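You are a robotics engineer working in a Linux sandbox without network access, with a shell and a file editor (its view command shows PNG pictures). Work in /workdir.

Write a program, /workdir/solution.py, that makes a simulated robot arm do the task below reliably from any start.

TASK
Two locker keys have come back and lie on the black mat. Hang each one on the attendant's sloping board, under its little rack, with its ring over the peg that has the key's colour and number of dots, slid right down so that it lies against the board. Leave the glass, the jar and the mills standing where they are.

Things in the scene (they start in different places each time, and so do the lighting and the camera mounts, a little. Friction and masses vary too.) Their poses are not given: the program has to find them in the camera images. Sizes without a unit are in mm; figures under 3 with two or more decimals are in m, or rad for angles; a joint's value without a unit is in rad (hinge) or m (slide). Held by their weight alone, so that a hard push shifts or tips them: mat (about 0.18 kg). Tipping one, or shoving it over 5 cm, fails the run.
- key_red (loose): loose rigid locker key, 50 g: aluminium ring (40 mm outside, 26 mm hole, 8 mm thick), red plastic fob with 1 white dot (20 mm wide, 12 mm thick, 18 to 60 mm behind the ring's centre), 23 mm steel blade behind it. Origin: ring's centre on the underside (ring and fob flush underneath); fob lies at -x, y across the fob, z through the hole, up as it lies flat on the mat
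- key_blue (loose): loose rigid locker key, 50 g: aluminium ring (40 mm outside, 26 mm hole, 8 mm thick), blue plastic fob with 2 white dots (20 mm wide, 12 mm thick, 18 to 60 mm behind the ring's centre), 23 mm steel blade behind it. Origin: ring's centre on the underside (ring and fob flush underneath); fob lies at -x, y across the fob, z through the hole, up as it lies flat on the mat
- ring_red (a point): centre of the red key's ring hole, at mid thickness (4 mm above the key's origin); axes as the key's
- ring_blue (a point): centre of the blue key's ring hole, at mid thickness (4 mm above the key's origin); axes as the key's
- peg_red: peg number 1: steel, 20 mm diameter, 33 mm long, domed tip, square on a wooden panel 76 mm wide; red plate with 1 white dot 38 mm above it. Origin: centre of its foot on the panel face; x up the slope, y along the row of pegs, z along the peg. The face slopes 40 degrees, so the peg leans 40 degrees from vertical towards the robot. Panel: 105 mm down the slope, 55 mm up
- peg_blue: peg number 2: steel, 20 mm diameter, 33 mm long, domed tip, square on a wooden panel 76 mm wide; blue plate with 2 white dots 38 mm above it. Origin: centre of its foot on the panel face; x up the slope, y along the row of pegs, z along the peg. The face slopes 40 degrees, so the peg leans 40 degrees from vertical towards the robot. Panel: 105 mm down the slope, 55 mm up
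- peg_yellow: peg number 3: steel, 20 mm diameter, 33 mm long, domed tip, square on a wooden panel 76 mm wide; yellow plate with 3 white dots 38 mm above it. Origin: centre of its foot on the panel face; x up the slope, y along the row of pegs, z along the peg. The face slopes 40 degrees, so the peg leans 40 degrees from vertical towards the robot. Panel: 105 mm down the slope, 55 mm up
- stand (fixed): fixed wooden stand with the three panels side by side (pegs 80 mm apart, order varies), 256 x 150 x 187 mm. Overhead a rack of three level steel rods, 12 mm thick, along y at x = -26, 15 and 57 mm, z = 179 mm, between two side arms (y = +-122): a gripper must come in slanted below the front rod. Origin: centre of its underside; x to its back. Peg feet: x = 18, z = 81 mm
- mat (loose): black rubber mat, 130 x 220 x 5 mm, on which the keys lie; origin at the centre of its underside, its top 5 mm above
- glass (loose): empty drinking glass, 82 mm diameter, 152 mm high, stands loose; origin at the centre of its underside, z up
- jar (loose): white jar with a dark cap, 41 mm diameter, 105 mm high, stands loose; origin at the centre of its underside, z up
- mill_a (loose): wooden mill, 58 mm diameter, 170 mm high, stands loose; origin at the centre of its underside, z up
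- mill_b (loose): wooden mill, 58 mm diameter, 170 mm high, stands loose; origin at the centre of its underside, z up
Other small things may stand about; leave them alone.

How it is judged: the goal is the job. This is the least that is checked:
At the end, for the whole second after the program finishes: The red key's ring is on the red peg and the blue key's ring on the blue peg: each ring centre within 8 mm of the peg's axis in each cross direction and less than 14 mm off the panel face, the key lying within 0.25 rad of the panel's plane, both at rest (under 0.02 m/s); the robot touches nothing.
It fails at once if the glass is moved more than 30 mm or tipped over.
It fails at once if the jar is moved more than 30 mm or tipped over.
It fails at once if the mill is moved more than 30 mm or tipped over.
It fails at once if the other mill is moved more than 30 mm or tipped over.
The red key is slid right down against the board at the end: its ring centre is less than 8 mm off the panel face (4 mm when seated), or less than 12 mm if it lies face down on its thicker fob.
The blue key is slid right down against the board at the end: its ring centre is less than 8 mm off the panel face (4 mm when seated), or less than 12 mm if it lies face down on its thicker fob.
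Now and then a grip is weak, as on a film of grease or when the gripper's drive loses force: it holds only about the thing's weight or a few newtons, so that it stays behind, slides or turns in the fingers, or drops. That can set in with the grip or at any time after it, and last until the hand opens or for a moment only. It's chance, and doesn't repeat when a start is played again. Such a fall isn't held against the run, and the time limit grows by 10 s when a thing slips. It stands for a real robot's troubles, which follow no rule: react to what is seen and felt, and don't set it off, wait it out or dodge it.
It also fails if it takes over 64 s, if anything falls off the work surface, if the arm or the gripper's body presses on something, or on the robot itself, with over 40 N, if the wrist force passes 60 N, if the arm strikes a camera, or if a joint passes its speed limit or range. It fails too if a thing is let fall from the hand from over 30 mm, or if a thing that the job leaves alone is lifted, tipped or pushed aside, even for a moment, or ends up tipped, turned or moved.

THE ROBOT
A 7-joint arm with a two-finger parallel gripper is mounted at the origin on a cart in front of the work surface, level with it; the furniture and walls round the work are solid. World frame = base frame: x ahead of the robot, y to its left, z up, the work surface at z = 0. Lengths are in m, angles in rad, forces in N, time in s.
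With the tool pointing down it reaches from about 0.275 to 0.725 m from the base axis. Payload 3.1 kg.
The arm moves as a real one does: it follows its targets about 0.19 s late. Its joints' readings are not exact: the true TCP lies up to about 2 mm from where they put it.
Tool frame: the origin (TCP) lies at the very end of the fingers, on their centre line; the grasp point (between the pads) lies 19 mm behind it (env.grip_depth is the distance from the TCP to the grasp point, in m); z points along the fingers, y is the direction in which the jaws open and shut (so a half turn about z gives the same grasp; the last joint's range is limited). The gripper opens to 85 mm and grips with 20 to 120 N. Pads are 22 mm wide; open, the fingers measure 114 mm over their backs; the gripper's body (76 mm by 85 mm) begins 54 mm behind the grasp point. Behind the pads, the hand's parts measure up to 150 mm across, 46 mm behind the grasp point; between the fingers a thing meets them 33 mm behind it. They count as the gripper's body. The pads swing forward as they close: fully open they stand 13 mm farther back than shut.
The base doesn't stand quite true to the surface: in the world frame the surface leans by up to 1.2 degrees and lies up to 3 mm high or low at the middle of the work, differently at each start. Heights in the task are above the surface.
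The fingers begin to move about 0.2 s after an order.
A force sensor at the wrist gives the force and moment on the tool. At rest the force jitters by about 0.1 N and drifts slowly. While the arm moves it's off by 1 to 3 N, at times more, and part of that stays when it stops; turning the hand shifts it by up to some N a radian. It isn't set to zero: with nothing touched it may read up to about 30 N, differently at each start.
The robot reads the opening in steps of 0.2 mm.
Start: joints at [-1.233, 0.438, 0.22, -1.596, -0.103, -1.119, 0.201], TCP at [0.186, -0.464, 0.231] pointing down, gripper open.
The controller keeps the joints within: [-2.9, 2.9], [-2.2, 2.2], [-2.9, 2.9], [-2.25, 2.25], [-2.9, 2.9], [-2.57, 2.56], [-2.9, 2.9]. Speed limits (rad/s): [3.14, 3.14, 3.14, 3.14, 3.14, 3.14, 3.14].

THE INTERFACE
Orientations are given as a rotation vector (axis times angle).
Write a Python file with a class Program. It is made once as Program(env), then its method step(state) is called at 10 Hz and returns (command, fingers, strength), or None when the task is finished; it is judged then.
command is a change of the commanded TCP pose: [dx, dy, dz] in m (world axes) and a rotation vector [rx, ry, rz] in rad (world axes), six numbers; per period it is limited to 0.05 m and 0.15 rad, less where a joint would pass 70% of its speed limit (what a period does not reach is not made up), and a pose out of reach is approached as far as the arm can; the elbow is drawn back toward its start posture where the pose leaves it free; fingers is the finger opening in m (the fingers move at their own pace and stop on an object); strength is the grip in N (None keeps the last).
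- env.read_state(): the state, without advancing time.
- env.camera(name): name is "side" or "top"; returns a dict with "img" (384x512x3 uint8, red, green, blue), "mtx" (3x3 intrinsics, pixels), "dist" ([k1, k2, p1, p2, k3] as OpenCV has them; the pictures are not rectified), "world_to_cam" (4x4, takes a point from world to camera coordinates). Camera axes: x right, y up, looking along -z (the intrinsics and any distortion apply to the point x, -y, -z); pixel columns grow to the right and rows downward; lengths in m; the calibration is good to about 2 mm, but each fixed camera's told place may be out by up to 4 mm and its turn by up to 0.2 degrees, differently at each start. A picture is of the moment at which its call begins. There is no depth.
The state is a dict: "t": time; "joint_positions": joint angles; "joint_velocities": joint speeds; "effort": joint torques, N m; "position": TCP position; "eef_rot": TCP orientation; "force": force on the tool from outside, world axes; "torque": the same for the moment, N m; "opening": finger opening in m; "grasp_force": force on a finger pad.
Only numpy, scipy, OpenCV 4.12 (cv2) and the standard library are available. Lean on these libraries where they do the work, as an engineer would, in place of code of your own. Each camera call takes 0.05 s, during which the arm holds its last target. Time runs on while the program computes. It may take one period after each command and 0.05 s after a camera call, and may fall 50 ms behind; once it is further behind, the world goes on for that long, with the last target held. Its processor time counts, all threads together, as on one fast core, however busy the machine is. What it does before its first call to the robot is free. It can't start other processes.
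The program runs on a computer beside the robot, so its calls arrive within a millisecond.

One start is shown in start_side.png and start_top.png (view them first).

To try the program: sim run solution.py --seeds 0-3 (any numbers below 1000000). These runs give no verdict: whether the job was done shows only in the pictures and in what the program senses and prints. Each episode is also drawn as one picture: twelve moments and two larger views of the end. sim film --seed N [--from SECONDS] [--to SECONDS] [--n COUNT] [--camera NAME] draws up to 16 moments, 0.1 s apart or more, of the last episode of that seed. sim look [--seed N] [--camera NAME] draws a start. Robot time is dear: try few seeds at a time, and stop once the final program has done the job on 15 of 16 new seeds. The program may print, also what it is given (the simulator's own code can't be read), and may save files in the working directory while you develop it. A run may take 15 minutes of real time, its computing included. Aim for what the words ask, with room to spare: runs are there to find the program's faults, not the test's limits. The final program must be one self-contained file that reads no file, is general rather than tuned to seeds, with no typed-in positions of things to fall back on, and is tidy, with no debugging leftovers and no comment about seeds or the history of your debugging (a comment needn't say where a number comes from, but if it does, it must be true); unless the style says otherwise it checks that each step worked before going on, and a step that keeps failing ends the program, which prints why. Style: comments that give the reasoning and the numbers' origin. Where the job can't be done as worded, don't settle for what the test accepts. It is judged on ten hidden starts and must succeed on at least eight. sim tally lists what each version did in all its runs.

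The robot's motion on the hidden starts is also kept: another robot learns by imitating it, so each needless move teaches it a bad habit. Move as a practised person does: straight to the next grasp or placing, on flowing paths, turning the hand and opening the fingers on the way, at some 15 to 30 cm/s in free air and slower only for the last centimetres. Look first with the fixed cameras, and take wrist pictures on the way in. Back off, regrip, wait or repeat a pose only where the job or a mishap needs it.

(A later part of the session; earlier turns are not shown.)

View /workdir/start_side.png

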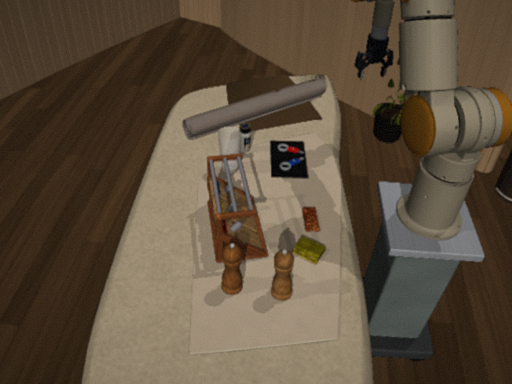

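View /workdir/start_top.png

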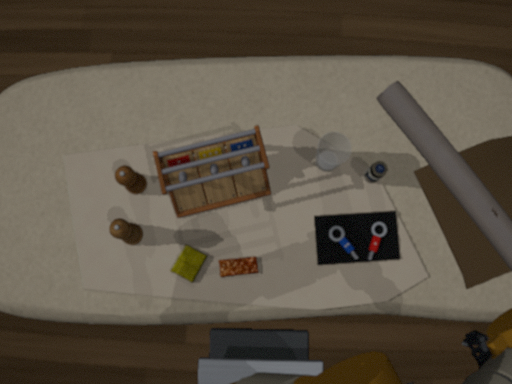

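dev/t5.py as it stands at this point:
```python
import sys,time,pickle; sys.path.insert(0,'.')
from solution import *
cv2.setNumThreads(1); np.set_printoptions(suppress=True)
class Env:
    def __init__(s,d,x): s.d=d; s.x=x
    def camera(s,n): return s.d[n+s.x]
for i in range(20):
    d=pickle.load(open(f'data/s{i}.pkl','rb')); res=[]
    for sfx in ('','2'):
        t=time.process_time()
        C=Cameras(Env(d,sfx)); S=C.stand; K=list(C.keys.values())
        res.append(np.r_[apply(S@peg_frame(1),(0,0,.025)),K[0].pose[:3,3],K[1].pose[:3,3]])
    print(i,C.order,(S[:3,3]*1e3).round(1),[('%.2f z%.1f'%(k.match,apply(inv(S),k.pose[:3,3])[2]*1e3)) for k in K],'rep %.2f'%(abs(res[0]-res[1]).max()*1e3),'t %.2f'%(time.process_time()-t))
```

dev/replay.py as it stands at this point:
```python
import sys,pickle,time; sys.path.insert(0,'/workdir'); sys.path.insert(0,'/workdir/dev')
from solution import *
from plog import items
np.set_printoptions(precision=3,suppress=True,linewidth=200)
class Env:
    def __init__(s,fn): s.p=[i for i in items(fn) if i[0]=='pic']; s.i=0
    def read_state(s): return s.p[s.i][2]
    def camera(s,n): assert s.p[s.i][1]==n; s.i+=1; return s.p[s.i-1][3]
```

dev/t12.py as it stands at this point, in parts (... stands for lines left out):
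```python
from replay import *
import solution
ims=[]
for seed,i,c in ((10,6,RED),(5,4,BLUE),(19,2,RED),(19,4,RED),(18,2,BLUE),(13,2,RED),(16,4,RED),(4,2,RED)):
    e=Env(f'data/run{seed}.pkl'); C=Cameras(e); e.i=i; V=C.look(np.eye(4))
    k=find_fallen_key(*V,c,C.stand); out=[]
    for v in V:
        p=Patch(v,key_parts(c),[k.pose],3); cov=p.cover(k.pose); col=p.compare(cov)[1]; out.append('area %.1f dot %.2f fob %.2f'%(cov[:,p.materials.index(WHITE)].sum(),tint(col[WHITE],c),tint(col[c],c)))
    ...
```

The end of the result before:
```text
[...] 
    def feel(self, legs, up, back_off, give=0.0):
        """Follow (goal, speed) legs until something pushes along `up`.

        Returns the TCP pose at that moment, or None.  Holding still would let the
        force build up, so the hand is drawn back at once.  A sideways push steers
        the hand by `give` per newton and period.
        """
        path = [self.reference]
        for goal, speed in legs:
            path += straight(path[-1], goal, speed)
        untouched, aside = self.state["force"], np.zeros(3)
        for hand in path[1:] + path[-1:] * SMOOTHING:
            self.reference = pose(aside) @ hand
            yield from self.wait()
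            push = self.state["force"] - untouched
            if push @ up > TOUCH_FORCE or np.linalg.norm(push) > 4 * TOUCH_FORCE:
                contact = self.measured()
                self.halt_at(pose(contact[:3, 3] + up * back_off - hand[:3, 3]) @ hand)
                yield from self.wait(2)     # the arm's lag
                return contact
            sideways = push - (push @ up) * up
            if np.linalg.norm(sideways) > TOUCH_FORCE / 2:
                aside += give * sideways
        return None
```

```bash
cd /workdir && ls dev/cfg.json 2>&1; wc -l solution.py; sed -n 1,520p solution.py
```

```bash
cd /workdir && sed -n 520,1100p solution.py
```

```text
ls: cannot access 'dev/cfg.json': No such file or directory
989 solution.py
"""Hang the red and the blue locker key on their pegs.

Seeing: simple solid models of the stand and the keys are drawn into both
cameras' pictures and moved until drawing and pictures agree.  The cameras'
told places are too rough for a 26 mm hole on a 20 mm peg, so the ring is
measured again in the hand, just short of the peg, where ring and peg share the
same camera error.  Heights are settled by touch.

Moving: the job is one generator that yields once per control period.  It drags
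a reference pose along straight legs; a moving average rounds them into a path.

Poses are 4x4 matrices.  Lengths are in m unless multiplied by MM.
"""
import collections
import contextlib
import copy
import itertools

import cv2
import numpy as np
from scipy.optimize import approx_fprime, least_squares
from scipy.spatial.transform import Rotation

MM = 1e-3
PERIOD = 0.1


class Mishap(Exception):
    """A step went wrong, and the key can be tried again."""


class Failure(Exception):
    """The job cannot be finished; the text says why."""


# ---------------------------------------------------------------- geometry

def pose(position=(0, 0, 0), rotvec=(0, 0, 0)):
    T = np.eye(4)
    T[:3, :3] = cv2.Rodrigues(np.array(rotvec, float))[0]
    T[:3, 3] = position
    return T


def shift(x, y, z):
    return pose((x, y, z))


def pitch(angle):
    """Turn about y; a positive angle lowers the +x end."""
    return pose(rotvec=(0, angle, 0))


def yaw(angle):
    return pose(rotvec=(0, 0, angle))


def heading(T):
    return np.arctan2(T[1, 0], T[0, 0])


def turn_between(A, B):
    return Rotation.from_matrix(B[:3, :3] @ A[:3, :3].T).as_rotvec()


def apply(T, points):
    return np.asarray(points) @ T[:3, :3].T + T[:3, 3]


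inv = np.linalg.inv


# ------------------------------------------------------------------ models
# A model is a list of (material, corner points) of convex parts, in the order
# in which they cover each other for a camera above and to the left.  Sizes
# that the task does not give were measured in the camera pictures.

(BACKGROUND, RED, BLUE, YELLOW, WHITE, STEEL, BRIGHT_METAL,
 FRAME, FRAME_TOP, RAIL, PANEL) = range(11)
DOTS = {RED: 1, BLUE: 2, YELLOW: 3}
NAMES = {RED: "red", BLUE: "blue"}
SLOPE = np.radians(40)
PEG_SPACING = 80 * MM
PEG_LENGTH = 33 * MM
MAT_HEIGHT = 5 * MM
FOB_CENTRE = np.array([-39, 0, 6]) * MM


def box(xs, ys, zs):
    return np.array(list(itertools.product(xs, ys, zs))) * MM


def circle(radius, z, count=16):
    a = np.linspace(0, 2 * np.pi, count, endpoint=False)
    return np.c_[radius * np.cos(a), radius * np.sin(a), np.full(count, z)] * MM


def placed(T, parts):
    return [(material, apply(T, points)) for material, points in parts]


def dots(colour, x, z, spacing):
    offsets = spacing * (np.arange(DOTS[colour]) - (DOTS[colour] - 1) / 2)
    return [(WHITE, circle(4, z, 8) + (x * MM, y * MM, 0)) for y in offsets]


def peg_frame(slot):
    """Foot of a peg in the stand's frame; slots run -1, 0, 1 from right to left."""
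    return shift(18 * MM, slot * PEG_SPACING, 81 * MM) @ pitch(-SLOPE)


def peg_parts(from_height=0):
    rings = [circle(10, from_height, 12)]
    rings += [circle(10 * np.cos(a), 23 + 10 * np.sin(a), 12) for a in (0, 0.6, 1.2)]
    return [part for slot in (-1, 0, 1)
            for part in placed(peg_frame(slot), [(STEEL, np.vstack(rings))])]


def rack_parts():
    def arm(side):
        ys = (117 * side, 127 * side)
        return [(FRAME, box((52, 67), ys, (112, 172))),
                (FRAME, box((-37, 67), ys, (172, 185))),
                (FRAME_TOP, box((-37, 67), ys, (185,)))]

    # Rods come in halves so that they can bend with the lens distortion.
    rods = [(BRIGHT_METAL, np.vstack([circle(5.6, y, 12)[:, [0, 2, 1]] for y in ends])
             + (x * MM, 0, 179 * MM))
            for x in (-26, 15, 57) for ends in ((-117, 0), (0, 117))]
    return arm(-1)[:1] + arm(1)[:1] + arm(-1)[1:] + rods + arm(1)[1:]


def stand_parts(order):
    parts = [(FRAME, box((-74.5, 74.5), (-128, 128), (0, 9)))]
    parts += placed(peg_frame(0), [(FRAME, box((-117, 54), (-127, 127), (-20, 3))),
                                   (RAIL, box((-117, 54), (-127, 127), (3,)))])
    for slot, colour in zip((-1, 0, 1), order):
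        parts += placed(peg_frame(slot), [(PANEL, box((-105, 55), (-38, 38), (0,))),
                                          (colour, box((27, 50), (-27, 27), (1,))),
                                          *dots(colour, 38, 1, 15)])
    return parts + peg_parts() + rack_parts()


def key_parts(colour, face_down=False):
    """Face down, the frame still has z up and its origin at the level the key lies on."""
    low = 4 if face_down else 0
    rim = np.stack([circle(r, z) for r in (13, 20.3) for z in (low, low + 8)], axis=1)
    return [(STEEL, box((-83, -60), (-5, 5), (low + 3, low + 5))),
            *[(BRIGHT_METAL, np.vstack(pair)) for pair in zip(rim, np.roll(rim, 1, axis=0))],
            (colour, box((-59, -20), (-10, 10), (0, 11))),
            *([] if face_down else dots(colour, -39, 12, 8.5))]


def hand_boxes(opening):
    """Fingers, knuckles, and body with wrist, as (low, high) corners in the tool frame."""
    half = opening / MM / 2
    return np.array([[(-11, half, -60), (11, half + 14.5, 0)],
                     [(-11, -half - 14.5, -60), (11, -half, 0)],
                     [(-19, -68, -110), (19, 68, -52)],     # measured with the hand half open
                     [(-38, -43, -300), (38, 43, -73)]]) * MM


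def hand_parts(opening):
    return [(STEEL, box(*(corners.T / MM))) for corners in hand_boxes(opening)]


# ------------------------------------------------------------------ seeing

FINE = 5            # drawing resolution, samples per pixel
LENS_BLUR = {"top": 0.88, "side": 0.66}     # pixels, measured on the models' edges
SHADE_WEIGHT = 0.3  # shadows change brightness but hardly hue, so brightness counts less
GREY_NOISE = 4.0    # grey levels beyond which a misfit counts as an outlier
# Neighbouring pixels err together, so a picture tells less than its pixel count
# suggests; what is known beforehand is weighted up to match.
PRIOR_WEIGHT = 5.0
FOB_TINT = 0.2      # fobs measure over 0.35 even in glare, wood and metal under 0.1
GOOD_MATCH = 0.2
SURE_MATCH = 0.4
POSE_STEPS = np.array([MM, MM, MM, 0.02, 0.02, 0.02])   # each about 0.4 pixel


class View:
    """One picture with its calibration."""

    def __init__(self, name, shot):
        self.name = name
        self.image = shot["img"].astype(np.float32)
        self.background = np.ones_like(self.image)
        self.matrix, self.distortion = shot["mtx"], shot["dist"]
        self.to_camera = np.diag([1.0, -1, -1, 1]) @ shot["world_to_cam"]
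        self.blocked = np.zeros(self.image.shape[:2], np.uint8)

    def project(self, points):
        points = apply(self.to_camera, points).reshape(-1, 3)
        zero = np.zeros(3)
        return cv2.projectPoints(points, zero, zero, self.matrix, self.distortion)[0][:, 0]

    def on_plane(self, pixels, plane):
        """Where the pixels' rays meet the x-y plane of the pose `plane`."""
        rays = cv2.undistortPoints(np.array(pixels, float).reshape(-1, 1, 2),
                                   self.matrix, self.distortion)[:, 0]
        rays = np.c_[rays, np.ones(len(rays))] @ self.to_camera[:3, :3]
        eye, normal = inv(self.to_camera)[:3, 3], plane[:3, 2]
        return eye + rays * ((plane[:3, 3] - eye) @ normal / (rays @ normal))[:, None]

    def silhouette(self, parts, grow=0):
        mask = np.zeros(self.image.shape[:2], np.uint8)
        for _, points in parts:
            outline = cv2.convexHull(np.round(self.project(points)).astype(np.int32))
            cv2.fillConvexPoly(mask, outline, 1)
        return cv2.dilate(mask, np.ones((2 * grow + 1,) * 2))

    def block(self, parts):
        """Leave out the pixels of things that may stand in front of what is sought."""
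        self.blocked = self.blocked | self.silhouette(parts, 1)

    def blobs(self, colour):
        """Pixels of each red or blue patch of about a fob's size (130 pixels from above)."""
        mask = (tint(cv2.blur(self.image, (3, 3)), colour) > FOB_TINT).astype(np.uint8)
        _, labels, stats, _ = cv2.connectedComponentsWithStats(
            cv2.morphologyEx(mask, cv2.MORPH_CLOSE, np.ones((3, 3))))
        return [np.argwhere(labels == i)[:, ::-1] for i in range(1, len(stats))
                if 40 <= stats[i, cv2.CC_STAT_AREA] <= 400]


def tint(rgb, colour):
    """How red, blue or yellow a colour is, much the same in light and in shade."""
    r, g, b = np.moveaxis(np.maximum(rgb, 0), -1, 0)
    if colour == RED:
        return (r - g - 1.5 * abs(g - b)) / (r + g + 20)
    if colour == BLUE:
        return (b - r) / (b + r + 20)
    return (g - b) / (g + b + 20)


def white_balanced(image):
    """Scaled so that the pale table top, the brightest fifth of either picture, is near 1."""
    return image / np.percentile(image[::4, ::4], 80, axis=(0, 1)).astype(np.float32)


class Patch:
    """The pixels of one view on and around a model, to compare with drawings of it."""

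    def __init__(self, view, parts, poses, margin, soften=0.0):
        self.view = view
        self.points = np.vstack([points for _, points in parts])
        self.cuts = np.cumsum([len(points) for _, points in parts])[:-1]
        self.labels = [material for material, _ in parts]
        self.materials = [BACKGROUND] + sorted(set(self.labels))
        self.blur = np.hypot(LENS_BLUR[view.name], soften)
        mask = view.silhouette([part for T in poses for part in placed(T, parts)], margin)
        mask &= 1 - view.blocked
        x, y, width, height = cv2.boundingRect(mask)
        self.corner, self.size = np.array([x, y]), (max(width, 1), max(height, 1))
        window = np.s_[y:y + self.size[1], x:x + self.size[0]]
        self.mask = mask[window] > 0
        self.seen, self.behind = (
            (cv2.GaussianBlur(image[window], (0, 0), soften) if soften else image[window])[self.mask]
            for image in (view.image, view.background))

    def cover(self, T):
        """The share of each pixel that each material covers with the model at T."""
        fine = (self.view.project(apply(T, self.points)) - self.corner + 0.5) * FINE - 0.5
        drawing = np.zeros((self.size[1] * FINE, self.size[0] * FINE), np.uint8)
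        outlines = np.split(np.round(fine * 16).astype(np.int32), self.cuts)
        for label, outline in zip(self.labels, outlines):
            cv2.fillConvexPoly(drawing, cv2.convexHull(outline), label, cv2.LINE_8, 4)
        layers = np.dstack([cv2.resize((drawing == m).view(np.uint8) * np.uint8(255), self.size,
                                       interpolation=cv2.INTER_AREA) for m in self.materials])
        layers = cv2.GaussianBlur(layers.astype(np.float32) / 255, (0, 0), self.blur)
        return layers.reshape(*self.mask.shape, -1)[self.mask]

    def compare(self, cover):
        """Misfit of each pixel, with the materials' colours (unknown light) fitted too."""
        design = np.repeat(cover[None], 3, axis=0)
        design[:, :, 0] *= self.behind.T
        across = design.transpose(0, 2, 1)
        colours = np.linalg.solve(across @ design + 1e-3 * np.eye(cover.shape[1]),
                                  across @ self.seen.T[:, :, None])
        drawn = (design @ colours)[:, :, 0].T
        misfit = self.seen - drawn
        hue = drawn / (np.linalg.norm(drawn, axis=1, keepdims=True) + 1e-6)
        misfit -= (1 - SHADE_WEIGHT) * hue * (misfit * hue).sum(axis=1, keepdims=True)
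        return misfit.ravel() / GREY_NOISE, dict(zip(self.materials, colours[:, :, 0].T))

    def misfit(self, T):
        return self.compare(self.cover(T))[0]


def cost(misfit):
    return np.sum(np.sqrt(1 + misfit ** 2) - 1)


def minimise(misfit, start, spread, steps, rounds):
    """Robust least squares, with the unknowns expected within `spread` of zero."""
    free = np.flatnonzero(spread)

    def unpack(x):
        values = np.array(start, float)
        values[free] += x * steps[free]
        return values

    def residual(x):
        values = unpack(x)
        return np.r_[misfit(values), PRIOR_WEIGHT * values[free] / spread[free]]

    def loss(z):
        # Soft L1 on the pixels, as reweighted least squares; plain squares on the priors.
        root = np.sqrt(1 + z)
        rho = np.array([2 * (root - 1), 1 / root, np.zeros_like(z)])
        rho[0, -len(free):], rho[1, -len(free):] = z[-len(free):], 1
        return rho

    return unpack(least_squares(residual, np.full(len(free), 0.0), loss=loss, x_scale=5.0,
                                jac=lambda x: approx_fprime(x, residual, 1.0),
                                max_nfev=rounds, ftol=2e-3).x)


def match_stand(top):
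    """Rough stand pose: slide a drawing of its wood over the top picture, at many headings."""
    balanced = white_balanced(top.image)
    wood = np.clip(balanced[..., 0] - balanced[..., 2], 0, 0.3)
    parts = stand_parts(tuple(DOTS))
    wooden = [part for part in parts if part[0] in (FRAME, RAIL)]
    metal = [part for part in parts if part[0] in (STEEL, BRIGHT_METAL)]
    halfway_up = shift(0, 0, 0.09)
    place = top.on_plane(top.matrix[:2, 2], halfway_up)[0]
    # Drawn first in the middle of the picture; then where it was found, for the right parallax.
    angle = 0.0
    for turns in (np.arange(-0.8, 0.81, 0.1), np.arange(-0.075, 0.08, 0.025)):
        matches = []
        for turn in angle + turns:
            T = shift(*place[:2], 0) @ yaw(turn)
            drawing = top.silhouette(placed(T, wooden)) & (1 - top.silhouette(placed(T, metal)))
            x, y, width, height = cv2.boundingRect(cv2.dilate(drawing, np.ones((11, 11))))
            template = drawing[y:y + height, x:x + width].astype(np.float32)
            scores = cv2.matchTemplate(wood, cv2.GaussianBlur(template, (0, 0), 1.5),
                                       cv2.TM_CCOEFF_NORMED)
            _, score, _, corner = cv2.minMaxLoc(scores)
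            matches.append((score, turn, np.subtract(corner, (x, y))))
        score, angle, offset = max(matches, key=lambda match: match[0])
        place = top.on_plane(top.project(place[None]) + offset, halfway_up)[0]
    if score < 0.5:
        raise Failure("the stand is not in the top picture")
    return shift(*place[:2], 0) @ yaw(angle)


def find_stand(top, side):
    """Stand pose, plate colours from right to left, and each camera's correction."""
    guess = match_stand(top)
    patch = Patch(top, stand_parts(tuple(DOTS)), [guess], 3)
    colours = patch.compare(patch.cover(guess))[1]
    plates = [colours[material] for material in DOTS]
    order = max(itertools.permutations(DOTS), key=lambda order: sum(map(tint, plates, order)))

    # Both cameras measure x, and disagree by their mounting errors.  The seventh
    # unknown shares that disagreement out between them.
    def split(x):
        return shift(x[6], 0, 0), shift(-x[6], 0, 0)

    x = np.zeros(7)
    spread = np.array([0.02, 0.02, 0.01, 0.012, 0.012, 0.1, 0.005])
    for soften, rounds, unknowns in ((1.5, 4, [1, 1, 1, 0, 0, 1, 1]), (0, 4, 1)):
        patches = [Patch(view, stand_parts(order), [S @ guess @ pose(x[:3], x[3:6])], 4, soften)
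                   for view, S in zip((top, side), split(x))]
        x = minimise(lambda x: np.concatenate([patch.misfit(S @ guess @ pose(x[:3], x[3:6]))
                                               for patch, S in zip(patches, split(x))]),
                     x, spread * unknowns, np.r_[POSE_STEPS * [1, 1, 1, 0.4, 0.4, 0.4], MM], rounds)
    return guess @ pose(x[:3], x[3:6]), order, dict(zip(("top", "side"), split(x)))


Sighting = collections.namedtuple("Sighting", "pose face_down match")


def judge_key(views, colour, T, face_down):
    """The share of the misfit around T that a key explains; 0 if the fob's colour is wrong."""
    with_key = without_key = 0.0
    fob_tints = []
    for view in views:
        patch = Patch(view, key_parts(colour, face_down), [T], 3)
        cover = patch.cover(T)
        misfit, colours = patch.compare(cover)
        with_key += cost(misfit)
        without_key += cost(patch.compare(np.ones_like(cover[:, :1]))[0])
        if cover[:, patch.materials.index(colour)].sum() > 20:     # pixels; else the fob is hidden
            fob_tints.append(tint(colours[colour], colour))
    right_colour = max(fob_tints, default=1) > FOB_TINT
    return Sighting(T, face_down, right_colour * (1 - with_key / (without_key + 1e-6)))


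def shows_dots(view, colour, T):
    patch = Patch(view, key_parts(colour), [T], 3)
    return tint(patch.compare(patch.cover(T))[1][WHITE], colour) < FOB_TINT


def fit_key(views, colour, guesses, spread, face_down=False):
    """Refine the best of `guesses`; `spread` is the doubt in the key's axes, about its fob."""
    parts = key_parts(colour, face_down)
    guess = guesses[0]
    if len(guesses) > 1:
        patches = [Patch(view, parts, guesses, 3, 1.0) for view in views]
        guess = min(guesses, key=lambda T: sum(cost(patch.misfit(T)) for patch in patches))

    def moved(x):
        return guess @ pose(FOB_CENTRE + x[:3], x[3:]) @ pose(-FOB_CENTRE)

    x = np.zeros(6)
    for soften, margin, rounds in ((1.5, 6, 4), (0, 3, 4)):
        patches = [Patch(view, parts, [moved(x)], margin, soften) for view in views]
        x = minimise(lambda x: np.concatenate([patch.misfit(moved(x)) for patch in patches]),
                     x, np.array(spread), POSE_STEPS, rounds)
    return judge_key(views, colour, moved(x), face_down)


def fob_guesses(top, pixels, support):
    """The two ways a key could lie on the plane `support` with its fob at `pixels`."""
    points = apply(inv(support), top.on_plane(pixels, support @ shift(0, 0, 9 * MM)))
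    centre = points.mean(axis=0)
    along = np.linalg.svd(points - centre, full_matrices=False)[2][0]
    return [support @ shift(*centre[:2], 0) @ yaw(np.arctan2(way * along[1], way * along[0]))
            @ shift(-FOB_CENTRE[0], 0, 0) for way in (1, -1)]


def find_key_on_mat(top, side, colour, stand):
    sightings = []
    brightness = white_balanced(top.background).max(axis=2)
    for pixels in top.blobs(colour):
        # Plates and other coloured things are told from a fob by the black round it.
        if np.median(brightness[pixels[:, 1], pixels[:, 0]]) < 0.45:
            guesses = fob_guesses(top, pixels, stand @ shift(0, 0, MAT_HEIGHT))
            sightings.append(fit_key((top, side), colour, guesses, (0.02, 0.02, 0.01, 0, 0, 0.3)))
    return best_of(sightings)


def find_fallen_key(top, side, colour, stand):
    """A key either way up: on table or mat, on the board, or propped between the two."""
    supports = (stand @ shift(0, 0, MAT_HEIGHT / 2), stand @ peg_frame(0),
                stand @ shift(-0.11, 0, 0) @ pitch(-SLOPE / 2))
    sightings = []
    for pixels in top.blobs(colour):
        now, before = (tint(image[pixels[:, 1], pixels[:, 0]].mean(axis=0), colour)
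                       for image in (top.image, top.background))
        if now - before < FOB_TINT / 2:
            continue    # this patch was there from the start
        x, y, _ = apply(inv(stand), top.on_plane(pixels.mean(axis=0), stand))[0]
        at_stand = x > -0.14 and abs(y) < 0.18
        tilt = 0.15 if at_stand else 0.03
        spread = (0.02, 0.02, 0.01, tilt, tilt, 0.3)
        for support in supports[:3 if at_stand else 1]:
            guesses = fob_guesses(top, pixels, support)
            key = fit_key((top, side), colour, guesses, spread)
            if not shows_dots(top, colour, key.pose):
                key = fit_key((top, side), colour, guesses, spread, face_down=True)
            sightings.append(key)
    return best_of(sightings)


def best_of(sightings):
    return max((s for s in sightings if s.match > GOOD_MATCH), key=lambda s: s.match, default=None)


class Cameras:
    """The first look at the scene, and later looks that build on it."""

    def __init__(self, env):
        self.env = env
        views = [View(name, env.camera(name)) for name in LENS_BLUR]
        self.stand, self.order, self.corrections = find_stand(*views)
        for view in views:
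            view.to_camera = view.to_camera @ self.corrections[view.name]
            # A grey opening wider than a fob wipes the bright keys off the black mat.
            view.background = cv2.morphologyEx(
                cv2.blur(view.image, (3, 3)), cv2.MORPH_OPEN,
                cv2.getStructuringElement(cv2.MORPH_ELLIPSE, (13, 13)))
        self.keys = {colour: find_key_on_mat(*views, colour, self.stand) for colour in NAMES}
        key_shapes = []
        for colour, key in self.keys.items():
            if key is None:
                raise Failure(f"the {NAMES[colour]} key is not on the mat")
            key_shapes += placed(key.pose, key_parts(colour))
        for view in views:
            view.background = np.where(view.silhouette(key_shapes, 3)[..., None],
                                       view.background, view.image)
            view.block(placed(self.stand, rack_parts() + peg_parts(from_height=10)))
        self.first = views

    def peg(self, colour):
        return self.stand @ peg_frame(self.order.index(colour) - 1)

    def clutter(self, around):
        """Points near `around` that may lie inside something: coloured in both first pictures."""
        steps = np.arange(-133, 134, 7)
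        points = apply(self.stand, box(steps, steps, np.arange(6, 175, 7))
                       + apply(inv(self.stand), around[:3, 3]) * (1, 1, 0))
        for view in self.first:
            balanced = white_balanced(cv2.blur(view.background, (3, 3)))
            filled = np.ptp(balanced, axis=2) > 0.3 * balanced.max(axis=2) + 0.05
            if view.name == "top":      # the stand's own shape is known
                filled &= view.silhouette(placed(self.stand, stand_parts(self.order)), 3) == 0
            x, y = np.round(view.project(points)).astype(int).T
            points = points[filled[y.clip(0, filled.shape[0] - 1), x.clip(0, filled.shape[1] - 1)]]
            if not len(points):
                break
        return points

    def look(self, to_robot, in_hand=False):
        """New views that leave out the hand, in the cameras' frame or in the tool's.

        Each view is tied to the hand's pose at its own moment, so the arm may be moving.
        """
        views = []
        for first in self.first:
            state = self.env.read_state()
            view = copy.copy(first)
            view.image = self.env.camera(view.name)["img"].astype(np.float32)
            hand = inv(to_robot) @ pose(state["position"], state["eef_rot"])
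            view.block(placed(hand, hand_parts(state["opening"])))
            if in_hand:
                view.to_camera = view.to_camera @ hand
            views.append(view)
```

```text
            views.append(view)
        return views


# ------------------------------------------------------------------ moving

DOWN = pose(rotvec=(np.pi, 0, 0))   # tool frame of a hand that reaches down into a z-up frame
START = (0.186, -0.464, 0.231)      # the controller's first target; the arm starts some mm off it
WRIST = (0, 0, -0.36)   # wrist centre in the tool frame, fitted to the arm's joint readings
MOST_TWIST = 2.6        # rad from pointing away from the base: inside the last joint's range
JOINT_RANGE = np.array([2.9, 2.2, 2.9, 2.25, 2.9, 2.56, 2.9])
JOINT_SPEED = 1.9       # rad/s; commands are cut short at 70 % of 3.14
SMOOTHING = 4           # periods in the moving average: 0.4 s to reach full speed

FREE_SPEED = 0.26
NEAR_SPEED = 0.13
THREAD_SPEED = 0.04
TOUCH_SPEED = 0.010     # fingertips on the mat give by 11 N/mm, and the arm stops 2 mm late
TURN_SPEED = 1.0        # rad/s
TOUCH_FORCE = 3.0       # the sensor errs by up to 1.5 N at the speeds at which the hand feels

OPEN = 44 * MM          # 12 mm to each side of the fob, more than the cameras can be out
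NARROW = 31 * MM        # for a key that has fallen beside something
FIRM = 50               # N: a touch on the ring is felt before the key turns
LIGHT = 20              # N: the least the gripper gives
GRIP_AT = 42 * MM       # behind the ring's centre: just past mid-fob, for room under the rack
PAD_SWING = 0.095       # forward travel of the fingertips per closing travel, measured from OPEN
TIP_GAP = 1.5 * MM      # closed fingertips above the key's underside, so that the key lands first
STICKING = 1 * MM       # of a small move, lost at first to the joints' friction
ABOVE_KEY = 45 * MM     # leaves room for the rounded corner over a 12 mm key
# Landing flat on the board measured 35 N/mm.  Tipped by this angle the ring lands
# first, and the key gives by turning between the pads.
RING_FIRST = 0.1
ATTEMPTS = 4            # per key; more would not fit in the time

# The ring's way in, in the peg's frame: up the slope and over the peg's tip.  At
# LOOK both cameras see the whole ring, in front of the front rod.
WAY_IN = shift(-62 * MM, 0, 52 * MM)
LOOK = shift(-35 * MM, 0, 45 * MM)
WAY_OUT = shift(-45 * MM, 0, 45 * MM)
SPARE_REACH = 15 * MM   # kept in free air, where the hand's slant does not matter
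ABOVE_BOARD = PEG_LENGTH + 9 * MM


def spare_reach(hand):
    """How much nearer the base axis the wrist may come before the elbow folds to its limit.

    The arm's joints are offset sideways, so a hand turned to the right has more room.
    The line was fitted to the joint readings and keeps about 13 mm in hand.
    """
    return np.hypot(*apply(hand, WRIST)[:2]) - 0.34 - 0.14 * np.clip(twist(hand), -0.25, 0.35)


def within_reach(hand, spare=0.0):
    """The hand, stood up about its tip if its slant would bring the wrist too near the base."""
    angle = max(spare - spare_reach(hand), 0) / (apply(hand, WRIST)[2] - hand[2, 3])
    upright = pose(rotvec=angle * yaw(bearing(hand))[:3, 1]) @ hand
    upright[:3, 3] = hand[:3, 3]
    return upright


def bearing(T):
    return np.arctan2(T[1, 3], T[0, 3])


def twist(T):
    """How far the x axis of T is turned from pointing away from the base."""
    return heading(yaw(-bearing(T)) @ T)


def straight(start, goal, speed):
    """Poses one period apart along a straight leg, turning on the way."""
    travel, turn = goal[:3, 3] - start[:3, 3], turn_between(start, goal)

    def partway(share):
        T = pose(rotvec=share * turn) @ start
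        T[:3, 3] = start[:3, 3] + share * travel
        return T

    # Go the long way round if the short way leads through the last joint's stop.
    if abs(twist(goal) + bearing(goal) - twist(start) - bearing(start) - turn[2]) > np.pi:
        turn *= 1 - 2 * np.pi / np.linalg.norm(turn)
    duration = max(np.linalg.norm(travel) / speed, np.linalg.norm(turn) / TURN_SPEED)
    return [partway(share) for share in np.linspace(0, 1, int(np.ceil(duration / PERIOD)) + 1)[1:]]


def stand_points():
    """Points on the parts of the stand that the hand can meet, closer than a finger is wide."""
    rods = np.vstack([circle(6, y, 8)[:, [0, 2, 1]] + (x * MM, 0, 179 * MM)
                      for x in (-26, 15) for y in range(-120, 121, 16)])
    arms = box(np.arange(-37, 68, 8), (-127, -117, 117, 127), (172, 185))
    board = apply(peg_frame(0), box(np.arange(-113, 56, 8), np.arange(-128, 129, 8), (0,)))
    return np.vstack([rods, arms, board] + [points for _, points in peg_parts()])


def gaps(hand, opening, points):
    """Distance of each point from the hand."""
    points = apply(inv(hand), points)
    low, high = hand_boxes(opening).transpose(1, 0, 2)[:, :, None]
    return np.linalg.norm(np.maximum(np.maximum(low - points, points - high), 0), axis=2).min(axis=0)


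class Grasp(collections.namedtuple("Grasp", "frame lean behind_ring opening")):
    """`frame` lies under the fob between the pads, with x towards the ring and z up."""

    def hand(self, height):
        return self.frame @ shift(0, 0, height) @ pitch(self.lean) @ DOWN


class Program:
    def __init__(self, env):
        self.env = env
        self.job = self.hang_both_keys()
        self.state = self.command = self.reference = self.cameras = None
        self.recent = collections.deque(maxlen=SMOOTHING)
        self.fingers, self.strength = OPEN, FIRM
        self.obstacles = stand_points()
        self.to_robot = np.eye(4)       # shift from where the cameras put things to where the arm does
        self.height_doubt = 11 * MM     # of that shift, until the mat has been touched
        self.limit_met = False
        self.waiting = {}               # Sightings of the keys whose turn has not come
        self.held = None                # Sighting of the key in the hand, in the tool frame

    def step(self, state):
        self.state = state
        if self.command is None:
            self.command = pose(START) @ yaw(heading(self.measured())) @ DOWN
            self.halt_at(self.command)
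        self.limit_met |= bool(np.any(abs(state["joint_positions"]) > JOINT_RANGE - 0.02)
                               or np.any(abs(state["joint_velocities"]) > JOINT_SPEED))
        try:
            next(self.job)
        except StopIteration:
            return None
        except Failure as failure:
            print(f"Giving up: {failure}.")
            return None
        self.recent.append(self.reference)
        recent = np.array(self.recent)
        turn = Rotation.from_matrix(recent[:, :3, :3]).mean().as_rotvec()
        last, self.command = self.command, pose(recent[:, :3, 3].mean(axis=0), turn)
        change = np.r_[self.command[:3, 3] - last[:3, 3], turn_between(last, self.command)]
        return change, self.fingers, self.strength

    # ---- the job

    def hang_both_keys(self):
        self.cameras = Cameras(self.env)
        self.waiting = dict(self.cameras.keys)
        # The table lies within 3 mm of z = 0, which is surer than the cameras' heights.
        self.to_robot[2, 3] = -self.cameras.stand[2, 3]
        # Left peg first: a hung key then never lies behind the next ring in the side view.
        for colour in reversed(self.cameras.order):
            if colour in NAMES:
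                yield from self.hang_key(colour)
        yield from self.wait(SMOOTHING)

    def hang_key(self, colour):
        key = self.waiting.pop(colour)
        for attempt in range(1, ATTEMPTS + 1):
            try:
                yield from self.pick(colour, key)
                yield from self.bring_to_peg(colour)
                yield from self.thread(colour)
                yield from self.let_go(colour)
                return
            except Mishap as mishap:
                print(f"{NAMES[colour]} key, attempt {attempt}: {mishap}")
            if self.held:
                with contextlib.suppress(Mishap):
                    yield from self.put_back(colour)
            key = yield from self.search(colour)
            if self.hangs(colour, key):
                return
        raise Failure(f"the {NAMES[colour]} key is not on its peg after {ATTEMPTS} attempts")

    def pick(self, colour, key):
        undisturbed = key is self.cameras.keys[colour]
        grasp, crowded = self.choose_grasp(colour, key, undisturbed)
        hand, up = grasp.hand, grasp.frame[:3, 2]

        # Feel for the surface with the fingertips, since only 12 mm of fob stand above it.
        # A fallen key may lie on bare table, which is nearly twice as hard as the mat.
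        swing = PAD_SWING * (grasp.opening - 20 * MM)
        touching = 11 * MM * abs(np.sin(grasp.lean)) - swing    # a leaning pad lands on its corner
        speed = TOUCH_SPEED if undisturbed else TOUCH_SPEED / 2
        self.fingers = grasp.opening
        yield from self.travel(hand(ABOVE_KEY))
        yield from self.move(hand(touching + (30 * MM if crowded else self.height_doubt)), NEAR_SPEED)
        contact = yield from self.feel([(hand(touching - self.height_doubt), speed)], up,
                                       back_off=swing + TIP_GAP + STICKING)
        self.fingers, self.strength = 0, FIRM
        yield from self.fingers_at_rest()
        if not 16 * MM < self.state["opening"] < 24 * MM:
            yield from self.release()
            raise Mishap("the fingers did not close on the fob")
        if contact is not None and undisturbed:
            self.to_robot[2, 3] += contact[2, 3] - hand(touching)[2, 3]
            self.height_doubt = 7 * MM
        self.held = key._replace(
            pose=inv(hand(touching + swing + TIP_GAP)) @ grasp.frame @ shift(grasp.behind_ring, 0, 0))
        yield from self.move(pose(up * ABOVE_KEY) @ self.reference, NEAR_SPEED)

    def choose_grasp(self, colour, key, undisturbed):
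        """The plainest grasp that clears the stand and other things, and whether any stay close.

        On the mat that is square across the middle of the fob.  For a fallen key the hand may
        have to lean, twist (the closing fingers square the key up), shift or open less.
        """
        lying = self.to_robot @ key.pose
        clutter = np.empty((0, 3))
        if not undisturbed:
            outline = np.vstack([circle(20, 6), box(np.arange(-80, -19, 6), (-8, 8), (8,))])
            clutter = apply(self.to_robot, np.vstack([self.cameras.clutter(key.pose)] + [
                apply(other.pose, outline) for other in self.waiting.values()]))
        options = sorted(itertools.product((0, 0.1, -0.1, 0.2, -0.2, 0.35, -0.35, 0.5, -0.5, 0.7, -0.7),
                                           (0, 0.3, -0.3), (0, -9 * MM, 5 * MM), (OPEN, NARROW)),
                         key=lambda o: 2 * abs(o[0]) + abs(o[1]) + 20 * abs(o[2]) + 10 * (OPEN - o[3]))
        best, fewest = None, np.inf
        for lean, turn, along, opening in options:
            frame = lying @ shift(-GRIP_AT - along, 0, 0)
            turn = np.clip(twist(frame) + turn, -MOST_TWIST, MOST_TWIST) - twist(frame)
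            grasp = Grasp(frame @ yaw(turn), lean, GRIP_AT + along, opening)
            if (opening == NARROW and abs(turn) > 0.05
                    or not all(self.possible(grasp.hand(height)) for height in (15 * MM, ABOVE_KEY))):
                continue
            near = sum(np.sum(gaps(grasp.hand(height), opening, clutter) < 3 * MM) for height in (0, 25 * MM))
            if near < fewest:
                best, fewest = grasp, near
            if near == 0:
                break
        if best is None:
            raise Failure(f"the {NAMES[colour]} key lies where the hand cannot get at it")
        return best, fewest > 0

    def bring_to_peg(self, colour):
        """Carry the key to just short of its peg and measure how it sits in the fingers."""
        yield from self.travel(self.holding_at(self.peg(colour) @ WAY_IN, SPARE_REACH))
        yield from self.move(self.holding_at(self.peg(colour) @ LOOK), NEAR_SPEED)
        yield from self.arrive()
        if not self.measure_grip(colour):
            raise Mishap("it is not seen in the fingers")
        # The fingers centre the key, so what seems to be off centre is the cameras' error.
        off_centre = self.held.pose[1, 3]
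        self.to_robot[:3, 3] -= off_centre * self.measured()[:3, 1]
        self.held = self.held._replace(pose=shift(0, -off_centre, 0) @ self.held.pose)

    def thread(self, colour):
        """Pass the ring over the peg and slide it down until it meets the board."""
        peg, grip = self.peg(colour), self.held.pose

        def hand(height, tilt):
            # Tilted about the middle of the hole, 4 mm above the key's underside.
            return peg @ shift(0, 0, height + 4 * MM) @ pitch(tilt) @ shift(0, 0, -4 * MM) @ inv(grip)

        # Tilted by up to 0.22 rad, the 8 mm thick ring still has nearly 2 mm of play each way.
        # Over the tip the arm's reach may call for more tilt, further down the rack for less.
        def best_tilt(height, most):
            tilts = sorted(np.arange(0.06, most + 0.01, 0.02), key=lambda a: abs(a - RING_FIRST))
            return max((a for a in tilts if self.possible(hand(height, a))), default=None,
                       key=lambda a: min(self.clearance(hand(height, a)), 10 * MM))

        over, tilt = best_tilt(ABOVE_BOARD, 0.3), best_tilt(12 * MM, 0.22)
        if over is None or tilt is None:
            raise Mishap("it sits too crooked in the fingers to go under the rack")
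        landing = -self.lowest_point(colour, inv(peg) @ hand(0, tilt))
        if self.lowest_point(colour, inv(peg) @ self.reference) < PEG_LENGTH + 2 * MM:
            # The key has drooped in the fingers: lift it before it can meet the peg's side.
            yield from self.move(self.holding_at(peg @ LOOK), NEAR_SPEED / 2)
        yield from self.move(hand(ABOVE_BOARD, over), NEAR_SPEED / 1.5)
        # The travel ends before the fob, 40 mm from the ring's centre, could land flat and hard.
        contact = yield from self.feel(
            [(hand(landing + 6 * MM, tilt), THREAD_SPEED), (hand(landing - 30 * MM * tilt, tilt), TOUCH_SPEED)],
            peg[:3, 2], back_off=0.5 * MM, give=0.1 * MM)

        # A key that has come loose pushes back too little to feel, so look as well.
        seen = self.measure_grip(colour)
        ring = (inv(peg) @ self.measured() @ self.held.pose)[:3, 3]
        if (seen or contact is not None) and np.hypot(*ring[:2]) < 6 * MM and ring[2] < 12 * MM:
            return
        yield from self.move(hand(ABOVE_BOARD + 5 * MM, over), THREAD_SPEED)
        yield from self.move(pose(-peg[:3, 0] * 35 * MM) @ self.reference, NEAR_SPEED)
        raise Mishap("the ring did not go down round the peg")

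    def let_go(self, colour):
        peg = self.peg(colour)
        way_out = self.holding_at(peg @ WAY_OUT, SPARE_REACH)
        face_down = self.held.face_down
        yield from self.release()
        yield from self.move(pose(peg[:3, 2] * 25 * MM) @ self.reference, NEAR_SPEED)
        yield from self.move(way_out, NEAR_SPEED)
        yield from self.wait(2)
        guesses = [self.cameras.peg(colour) @ shift(-2 * MM, 0, 0) @ yaw(a) for a in (0, -0.2, 0.2)]
        key = fit_key(self.cameras.look(self.to_robot), colour, guesses,
                      (0.004, 0.004, 0.004, 0, 0, 0.2), face_down)
        if not self.hangs(colour, key):
            raise Mishap("it is not seen hanging against the board")

    # ---- after a mishap

    def put_back(self, colour):
        """Lay the key where it came from, the one spot known to be free, to take it afresh."""
        spot = self.to_robot @ self.cameras.keys[colour].pose @ shift(-GRIP_AT, 0, 0)
        # Level the key, ring first, as far as the arm's reach and the things behind the mat allow.
        forward = self.held.pose[:3, 0]
        lean = np.clip(RING_FIRST - np.arctan2(forward[2], forward[0]), -0.45, 0.15)
        landing = -self.lowest_point(colour, pitch(lean) @ DOWN)

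        def hand(height):
            return spot @ shift(0, 0, landing + height) @ pitch(lean) @ DOWN

        yield from self.travel(hand(ABOVE_KEY))
        self.strength = LIGHT   # a key that hangs lower than thought then gives way
        yield from self.move(hand(10 * MM), NEAR_SPEED)
        yield from self.feel([(hand(0), TOUCH_SPEED)], spot[:3, 2], back_off=2 * MM)
        yield from self.release()

    def search(self, colour):
        """Draw the arm aside, out of both cameras' way, and find the key again."""
        self.fingers = OPEN
        lost_at = bearing(self.reference)
        yield from self.move(self.reference @ shift(0, 0, -30 * MM), NEAR_SPEED)
        for aside in (0.6, 1.0):
            watch = yaw(lost_at - aside) @ shift(0.41, 0, 0.14) @ yaw(aside / 2) @ DOWN
            yield from self.travel(watch)
            yield from self.arrive()
            views = self.cameras.look(self.to_robot)
            for other, before in self.waiting.items():      # it may have been knocked
                now = find_fallen_key(*views, other, self.cameras.stand)
                if now and np.linalg.norm(apply(inv(before.pose) @ now.pose, FOB_CENTRE) - FOB_CENTRE) > 3 * MM:
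                    self.waiting[other] = now
            key = find_fallen_key(*views, colour, self.cameras.stand)
            if key:
                return key
        raise Failure(f"the {NAMES[colour]} key is nowhere to be seen")

    # ---- what is known about key and hand

    def peg(self, colour):
        return self.to_robot @ self.cameras.peg(colour)

    def hangs(self, colour, key):
        """Seated, the ring lies on the board, within 3 mm of the peg's axis."""
        T = inv(self.cameras.peg(colour)) @ key.pose
        return (key.match > GOOD_MATCH and np.hypot(*T[:2, 3]) < 6 * MM
                and abs(T[2, 3]) < 4 * MM and T[2, 2] > np.cos(0.2))

    def measure_grip(self, colour):
        """Update how the key sits in the hand; False if it cannot be made out."""
        views = self.cameras.look(self.to_robot, in_hand=True)
        grip, face_down, _ = self.held
        key = fit_key(views, colour, [grip], (0.006, 0.006, 0.006, 0, 0, 0), face_down)
        # A turn in the fingers shows best in the ring's height.
        if key.match < SURE_MATCH or abs((inv(grip) @ key.pose)[2, 3]) > 5 * MM:
            # Between flat pads a key can only slide along them and turn about the jaws' axis.
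            guesses = [pitch(turn) @ shift(slide, across, 0) @ grip for turn in np.arange(-1.5, 1.6, 0.2)
                       for slide in np.arange(-14, 15, 7) * MM for across in (-4 * MM, 4 * MM)]
            key = best_of([key, fit_key(views, colour, guesses, (0.01, 0.006, 0.005, 0, 0.3, 0), face_down)])
        self.held = key or self.held
        return key is not None

    def holding_at(self, key_pose, spare=0.0):
        """The hand's pose for the held key, stood up about the ring as far as reach demands."""
        hands = [key_pose @ pitch(tilt) @ inv(self.held.pose) for tilt in np.arange(RING_FIRST, 0.6, 0.02)]
        return next((hand for hand in hands if spare_reach(hand) >= spare), hands[-1])

    def lowest_point(self, colour, hand):
        """Height of the lowest point of fingertips and held key."""
        key = [points for _, points in placed(self.held.pose, key_parts(colour, self.held.face_down))]
        return apply(hand, np.vstack([box((-11, 11), (0,), (0,)), *key]))[:, 2].min()

    def clearance(self, hand):
        """Distance from the stand to the open hand."""
        return gaps(inv(self.to_robot @ self.cameras.stand) @ hand, OPEN, self.obstacles).min()

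    def possible(self, hand):
        return spare_reach(hand) >= 0 and self.clearance(hand) > 4 * MM

    # ---- elementary motions, in the robot's frame

    def measured(self):
        return pose(self.state["position"], self.state["eef_rot"])

    def halt_at(self, hand):
        self.reference = hand
        self.recent.extend([hand] * SMOOTHING)

    def wait(self, periods=1):
        for _ in range(periods):
            yield
            # Even the fob's narrow side, 12 mm, would keep the pads further apart than this.
            if self.held and self.state["opening"] < 9 * MM:
                self.held = None
                raise Mishap("it slipped out of the fingers")

    def arrive(self):
        """Let the arm all but catch up with the reference."""
        yield from self.wait(SMOOTHING)
        if self.limit_met:
            # Part of a command may have been swallowed: count on from where the arm stops.
            yield from self.wait(6)
            goal, self.command = self.reference, self.measured()
            self.halt_at(self.command)
            self.limit_met = False
            yield from self.move(goal, NEAR_SPEED)
            yield from self.wait(SMOOTHING)

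    def fingers_at_rest(self):
        yield from self.wait(4)     # they start 0.2 s late and need about 0.2 s
        for _ in range(10):
            before = self.state["opening"]
            yield from self.wait()
            if abs(self.state["opening"] - before) < 0.5 * MM:
                return

    def release(self):
        self.held = None
        self.fingers = OPEN
        for _ in range(10):
            yield from self.wait()
            if self.state["opening"] > 24 * MM:
                return
        raise Failure("the fingers do not open")

    def move(self, goal, speed):
        for hand in straight(self.reference, goal, speed):
            self.reference = within_reach(hand)
            yield from self.wait()

    def travel(self, goal):
        """Cross free air, bowing out in front of the stand if the straight way is tight."""
        start = self.reference
        path = straight(start, goal, FREE_SPEED)
        room = min(0.025, 0.9 * self.clearance(start), 0.9 * self.clearance(goal))
        outwards = self.cameras.stand[:3, :3] @ (-0.8, 0, 0.6)
        arch = np.sin(np.linspace(0, np.pi, len(path) + 1)[1:])
        for bow in np.arange(0, 0.09, 0.02):
            bowed = [within_reach(pose(outwards * bow * share) @ hand, SPARE_REACH * share)
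                     for share, hand in zip(arch, path)]
            if all(self.clearance(hand) >= room for hand in bowed):
                break
        for self.reference in bowed:
            yield from self.wait()
        if self.limit_met:
            yield from self.arrive()

    def feel(self, legs, up, back_off, give=0.0):
        """Follow (goal, speed) legs until something pushes along `up`.

        Returns the TCP pose at that moment, or None.  Holding still would let the
        force build up, so the hand is drawn back at once.  A sideways push steers
        the hand by `give` per newton and period.
        """
        path = [self.reference]
        for goal, speed in legs:
            path += straight(path[-1], goal, speed)
        untouched, aside = self.state["force"], np.zeros(3)
        for hand in path[1:] + path[-1:] * SMOOTHING:
            self.reference = pose(aside) @ hand
            yield from self.wait()
            push = self.state["force"] - untouched
            if push @ up > TOUCH_FORCE or np.linalg.norm(push) > 4 * TOUCH_FORCE:
                contact = self.measured()
                self.halt_at(pose(contact[:3, 3] + up * back_off - hand[:3, 3]) @ hand)
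                yield from self.wait(2)     # the arm's lag
                return contact
            sideways = push - (push @ up) * up
            if np.linalg.norm(sideways) > TOUCH_FORCE / 2:
                aside += give * sideways
        return None
```

```bash
cd /workdir && cat dev/ed.py; cp solution.py dev/sol_before_tidy.py; awk 'length>100{print NR": "length}' solution.py; python -m pyflakes solution.py 2>&1 | head; sim tally | tail -30
```

```text
def edit(pairs,fn='/workdir/solution.py'):
    s=open(fn).read()
    for a,b in pairs:
        assert s.count(a)==1,(s.count(a),a)
        s=s.replace(a,b)
    open(fn,'w').write(s)
258: 101
619: 101
637: 103
708: 102
720: 102
735: 104
737: 103
744: 102
746: 110
773: 102
792: 112
849: 112
875: 105
877: 109
883: 107
888: 102
versions 1-1: 2 runs
version 2, dev/grab.py: 20 runs, on seeds 0-19; peak wrist force 0 N, highest fall 0 mm, largest shift of a thing to be left alone 0 mm
version 3, dev/probe.py: 1 runs, on seeds 0; peak wrist force 61 N, highest fall 0 mm, largest shift of a thing to be left alone 1 mm
version 4, dev/probe.py: 1 runs, on seeds 0; peak wrist force 19 N, highest fall 6 mm, largest shift of a thing to be left alone 4 mm
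version 5, dev/wrap.py: 2 runs, on seeds 0,3; peak wrist force 37 N, highest fall 1 mm, largest shift of a thing to be left alone 3 mm
version 6, dev/wrap.py: 5 runs, on seeds 1,3,9,11,17; peak wrist force 61 N, highest fall 0 mm, largest shift of a thing to be left alone 4 mm
version 7, dev/wrap.py: 4 runs, on seeds 1,3-5; peak wrist force 44 N, highest fall 31 mm, largest shift of a thing to be left alone 0 mm
version 8, dev/wrap.py: 8 runs, on seeds 2,6,8-9,11,14-15,17; peak wrist force 29 N, highest fall 1 mm, largest shift of a thing to be left alone 0 mm
version 9, dev/wrap.py: 2 runs, on seeds 7,10; peak wrist force 30 N, highest fall 1 mm, largest shift of a thing to be left alone 0 mm
version 10, dev/wrap.py: 1 runs, on seeds 12; peak wrist force 17 N, highest fall 1 mm, largest shift of a thing to be left alone 0 mm
version 11, dev/wrap.py: 1 runs, on seeds 13; peak wrist force 20 N, highest fall 26 mm, largest shift of a thing to be left alone 0 mm
version 12, dev/wrap.py: 3 runs, on seeds 16,18-19; peak wrist force 71 N, highest fall 5 mm, largest shift of a thing to be left alone 2 mm
version 13, dev/wrap.py: 3 runs, on seeds 10,18-19; peak wrist force 37 N, highest fall 4 mm, largest shift of a thing to be left alone 0 mm
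The program as it stands hasn't run.
```

```bash
cd /workdir && cat > dev/e_tidy.py <<'EOF'
import sys; sys.path.insert(0,'/workdir/dev')
from ed import edit
edit([
("""FOB_TINT = 0.2      # fobs measure over 0.35 even in glare, wood and metal under 0.1
GOOD_MATCH = 0.2
SURE_MATCH = 0.4
""","""FOB_TINT = 0.2      # fobs measure over 0.3 even in glare, wood and metal under 0.1
# Share of a patch's misfit that a drawn key explains: a true key measures 0.4 to 0.9.
GOOD_MATCH = 0.2
SURE_MATCH = 0.4
"""),
('''"""Scaled so that the pale table top, the brightest fifth of either picture, is near 1."""''',
 '''"""Scaled so that the pale table top, which fills over a fifth of a picture, is near 1."""'''),
("""        self.seen, self.behind = (
            (cv2.GaussianBlur(image[window], (0, 0), soften) if soften else image[window])[self.mask]
            for image in (view.image, view.background))
""","""        crops = [view.image[window], view.background[window]]
        if soften:
            crops = [cv2.GaussianBlur(crop, (0, 0), soften) for crop in crops]
        self.seen, self.behind = (crop[self.mask] for crop in crops)
"""),
("np.full(len(free), 0.0)","np.zeros(len(free))"),
('''"""Points near `around` that may lie inside something: coloured in both first pictures."""''',
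 '''"""Grid points near `around` that may lie in a thing: both first pictures show colour."""'''),
("""    return np.linalg.norm(np.maximum(np.maximum(low - points, points - high), 0), axis=2).min(axis=0)
""","""    outside = np.maximum(np.maximum(low - points, points - high), 0)
    return np.linalg.norm(outside, axis=2).min(axis=0)
"""),
("""        self.to_robot = np.eye(4)       # shift from where the cameras put things to where the arm does
        self.height_doubt = 11 * MM     # of that shift, until the mat has been touched
""","""        self.to_robot = np.eye(4)       # from where the cameras put things to where the arm does
        self.height_doubt = 11 * MM     # of that shift, until the mat has been touched
"""),
("""        yield from self.move(hand(touching + (30 * MM if crowded else self.height_doubt)), NEAR_SPEED)
""","""        feel_from = touching + (30 * MM if crowded else self.height_doubt)
        yield from self.move(hand(feel_from), NEAR_SPEED)
"""),
("""        self.held = key._replace(
            pose=inv(hand(touching + swing + TIP_GAP)) @ grasp.frame @ shift(grasp.behind_ring, 0, 0))
""","""        closed_at = hand(touching + swing + TIP_GAP)
        self.held = key._replace(pose=inv(closed_at) @ grasp.frame @ shift(grasp.behind_ring, 0, 0))
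"""),
("""        options = sorted(itertools.product((0, 0.1, -0.1, 0.2, -0.2, 0.35, -0.35, 0.5, -0.5, 0.7, -0.7),
                                           (0, 0.3, -0.3), (0, -9 * MM, 5 * MM), (OPEN, NARROW)),
                         key=lambda o: 2 * abs(o[0]) + abs(o[1]) + 20 * abs(o[2]) + 10 * (OPEN - o[3]))
        best, fewest = None, np.inf
        for lean, turn, along, opening in options:
""","""        leans = (0, 0.1, -0.1, 0.2, -0.2, 0.35, -0.35, 0.5, -0.5, 0.7, -0.7)
        options = itertools.product(leans, (0, 0.3, -0.3), (0, -9 * MM, 5 * MM), (OPEN, NARROW))

        def oddness(option):
            lean, turn, along, opening = option
            return 2 * abs(lean) + abs(turn) + 20 * abs(along) + 10 * (OPEN - opening)

        best, fewest = None, np.inf
        for lean, turn, along, opening in sorted(options, key=oddness):
"""),
("""            if (opening == NARROW and abs(turn) > 0.05
                    or not all(self.possible(grasp.hand(height)) for height in (15 * MM, ABOVE_KEY))):
                continue
            near = sum(np.sum(gaps(grasp.hand(height), opening, clutter) < 3 * MM) for height in (0, 25 * MM))
""","""            if opening == NARROW and abs(turn) > 0.05:
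                continue
            if not all(self.possible(grasp.hand(height)) for height in (15 * MM, ABOVE_KEY)):
                continue
            near = sum(np.sum(gaps(grasp.hand(height), opening, clutter) < 3 * MM)
                       for height in (0, 25 * MM))
"""),
("""            return peg @ shift(0, 0, height + 4 * MM) @ pitch(tilt) @ shift(0, 0, -4 * MM) @ inv(grip)
""","""            middle = peg @ shift(0, 0, height + 4 * MM)
            return middle @ pitch(tilt) @ shift(0, 0, -4 * MM) @ inv(grip)
"""),
("""        # The travel ends before the fob, 40 mm from the ring's centre, could land flat and hard.
        contact = yield from self.feel(
            [(hand(landing + 6 * MM, tilt), THREAD_SPEED), (hand(landing - 30 * MM * tilt, tilt), TOUCH_SPEED)],
            peg[:3, 2], back_off=0.5 * MM, give=0.1 * MM)
""","""        # The travel ends before the gripped fob, 42 mm from the ring, could land flat and hard.
        legs = [(hand(landing + 6 * MM, tilt), THREAD_SPEED),
                (hand(landing - 30 * MM * tilt, tilt), TOUCH_SPEED)]
        contact = yield from self.feel(legs, peg[:3, 2], back_off=0.5 * MM, give=0.1 * MM)
"""),
("""                now = find_fallen_key(*views, other, self.cameras.stand)
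                if now and np.linalg.norm(apply(inv(before.pose) @ now.pose, FOB_CENTRE) - FOB_CENTRE) > 3 * MM:
                    self.waiting[other] = now
""","""                now = find_fallen_key(*views, other, self.cameras.stand) or before
                moved = apply(now.pose, FOB_CENTRE) - apply(before.pose, FOB_CENTRE)
                if np.linalg.norm(moved) > 3 * MM:
                    self.waiting[other] = now
"""),
("""            guesses = [pitch(turn) @ shift(slide, across, 0) @ grip for turn in np.arange(-1.5, 1.6, 0.2)
                       for slide in np.arange(-14, 15, 7) * MM for across in (-4 * MM, 4 * MM)]
            key = best_of([key, fit_key(views, colour, guesses, (0.01, 0.006, 0.005, 0, 0.3, 0), face_down)])
""","""            guesses = [pitch(turn) @ shift(slide, across, 0) @ grip
                       for turn in np.arange(-1.5, 1.6, 0.2)
                       for slide in np.arange(-14, 15, 7) * MM for across in (-4 * MM, 4 * MM)]
            spread = (0.01, 0.006, 0.005, 0, 0.3, 0)
            key = best_of([key, fit_key(views, colour, guesses, spread, face_down)])
"""),
("""        hands = [key_pose @ pitch(tilt) @ inv(self.held.pose) for tilt in np.arange(RING_FIRST, 0.6, 0.02)]
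""","""        tilts = np.arange(RING_FIRST, 0.6, 0.02)
        hands = [key_pose @ pitch(tilt) @ inv(self.held.pose) for tilt in tilts]
"""),
("""        key = [points for _, points in placed(self.held.pose, key_parts(colour, self.held.face_down))]
        return apply(hand, np.vstack([box((-11, 11), (0,), (0,)), *key]))[:, 2].min()
""","""        parts = placed(self.held.pose, key_parts(colour, self.held.face_down))
        fingertips = box((-11, 11), (0,), (0,))
        return apply(hand, np.vstack([fingertips] + [points for _, points in parts]))[:, 2].min()
"""),
])
EOF
python dev/e_tidy.py; awk 'length>100{print NR": "length}' solution.py; python -c "import solution"; python dev/t5.py 2>&1 | tail -22
```

```text
0 (3, 1, 2) [626.6  81.6  -3.7] ['0.90 z4.1', '0.90 z5.0'] rep 0.03 t 1.96
1 (2, 3, 1) [613.5 140.8   4.4] ['0.90 z9.6', '0.79 z8.4'] rep 0.38 t 2.19
2 (2, 1, 3) [604.6  84.7  -7. ] ['0.90 z2.9', '0.88 z1.6'] rep 0.09 t 1.93
3 (1, 2, 3) [586.7  75.5   0.2] ['0.85 z7.6', '0.82 z6.7'] rep 0.20 t 2.09
4 (2, 3, 1) [645.  101.3  -0.4] ['0.88 z8.4', '0.87 z8.1'] rep 0.11 t 2.06
5 (3, 1, 2) [637.1 123.8   0.5] ['0.85 z7.0', '0.86 z9.1'] rep 0.08 t 1.78
6 (2, 1, 3) [619.8  86.6  -0.1] ['0.90 z5.2', '0.87 z5.1'] rep 0.10 t 2.14
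7 (1, 2, 3) [625.8 131.9   3. ] ['0.87 z8.4', '0.87 z8.4'] rep 0.25 t 1.87
8 (2, 1, 3) [602.  138.    6.3] ['0.89 z10.1', '0.87 z10.8'] rep 0.16 t 1.56
9 (3, 2, 1) [645.   85.2  -9.6] ['0.84 z3.3', '0.87 z5.0'] rep 0.15 t 2.01
10 (2, 1, 3) [649.1  78.7  -3.2] ['0.86 z8.1', '0.91 z7.7'] rep 0.42 t 1.94
11 (1, 3, 2) [588.1  98.8  -1.9] ['0.89 z4.9', '0.89 z4.5'] rep 0.19 t 2.09
12 (2, 3, 1) [598.4 138.5   1.6] ['0.83 z9.1', '0.85 z10.2'] rep 0.18 t 1.84
13 (3, 2, 1) [640.9 128.6   1.5] ['0.81 z6.3', '0.90 z7.6'] rep 0.19 t 1.80
14 (2, 1, 3) [639.   94.5   3.2] ['0.88 z7.9', '0.88 z8.8'] rep 0.18 t 2.16
15 (3, 1, 2) [627.1 128.1  -1.1] ['0.84 z6.0', '0.88 z7.2'] rep 0.17 t 1.71
16 (2, 3, 1) [620.3  92.1   3. ] ['0.90 z7.6', '0.87 z8.0'] rep 0.18 t 1.97
17 (1, 3, 2) [636.1  73.1   9.2] ['0.81 z6.8', '0.89 z7.8'] rep 1.43 t 2.19
18 (1, 3, 2) [609.2 121.    3.2] ['0.82 z7.6', '0.89 z8.8'] rep 0.33 t 1.85
19 (2, 3, 1) [613.2 139.    4. ] ['0.90 z9.5', '0.88 z9.2'] rep 0.33 t 1.90
```

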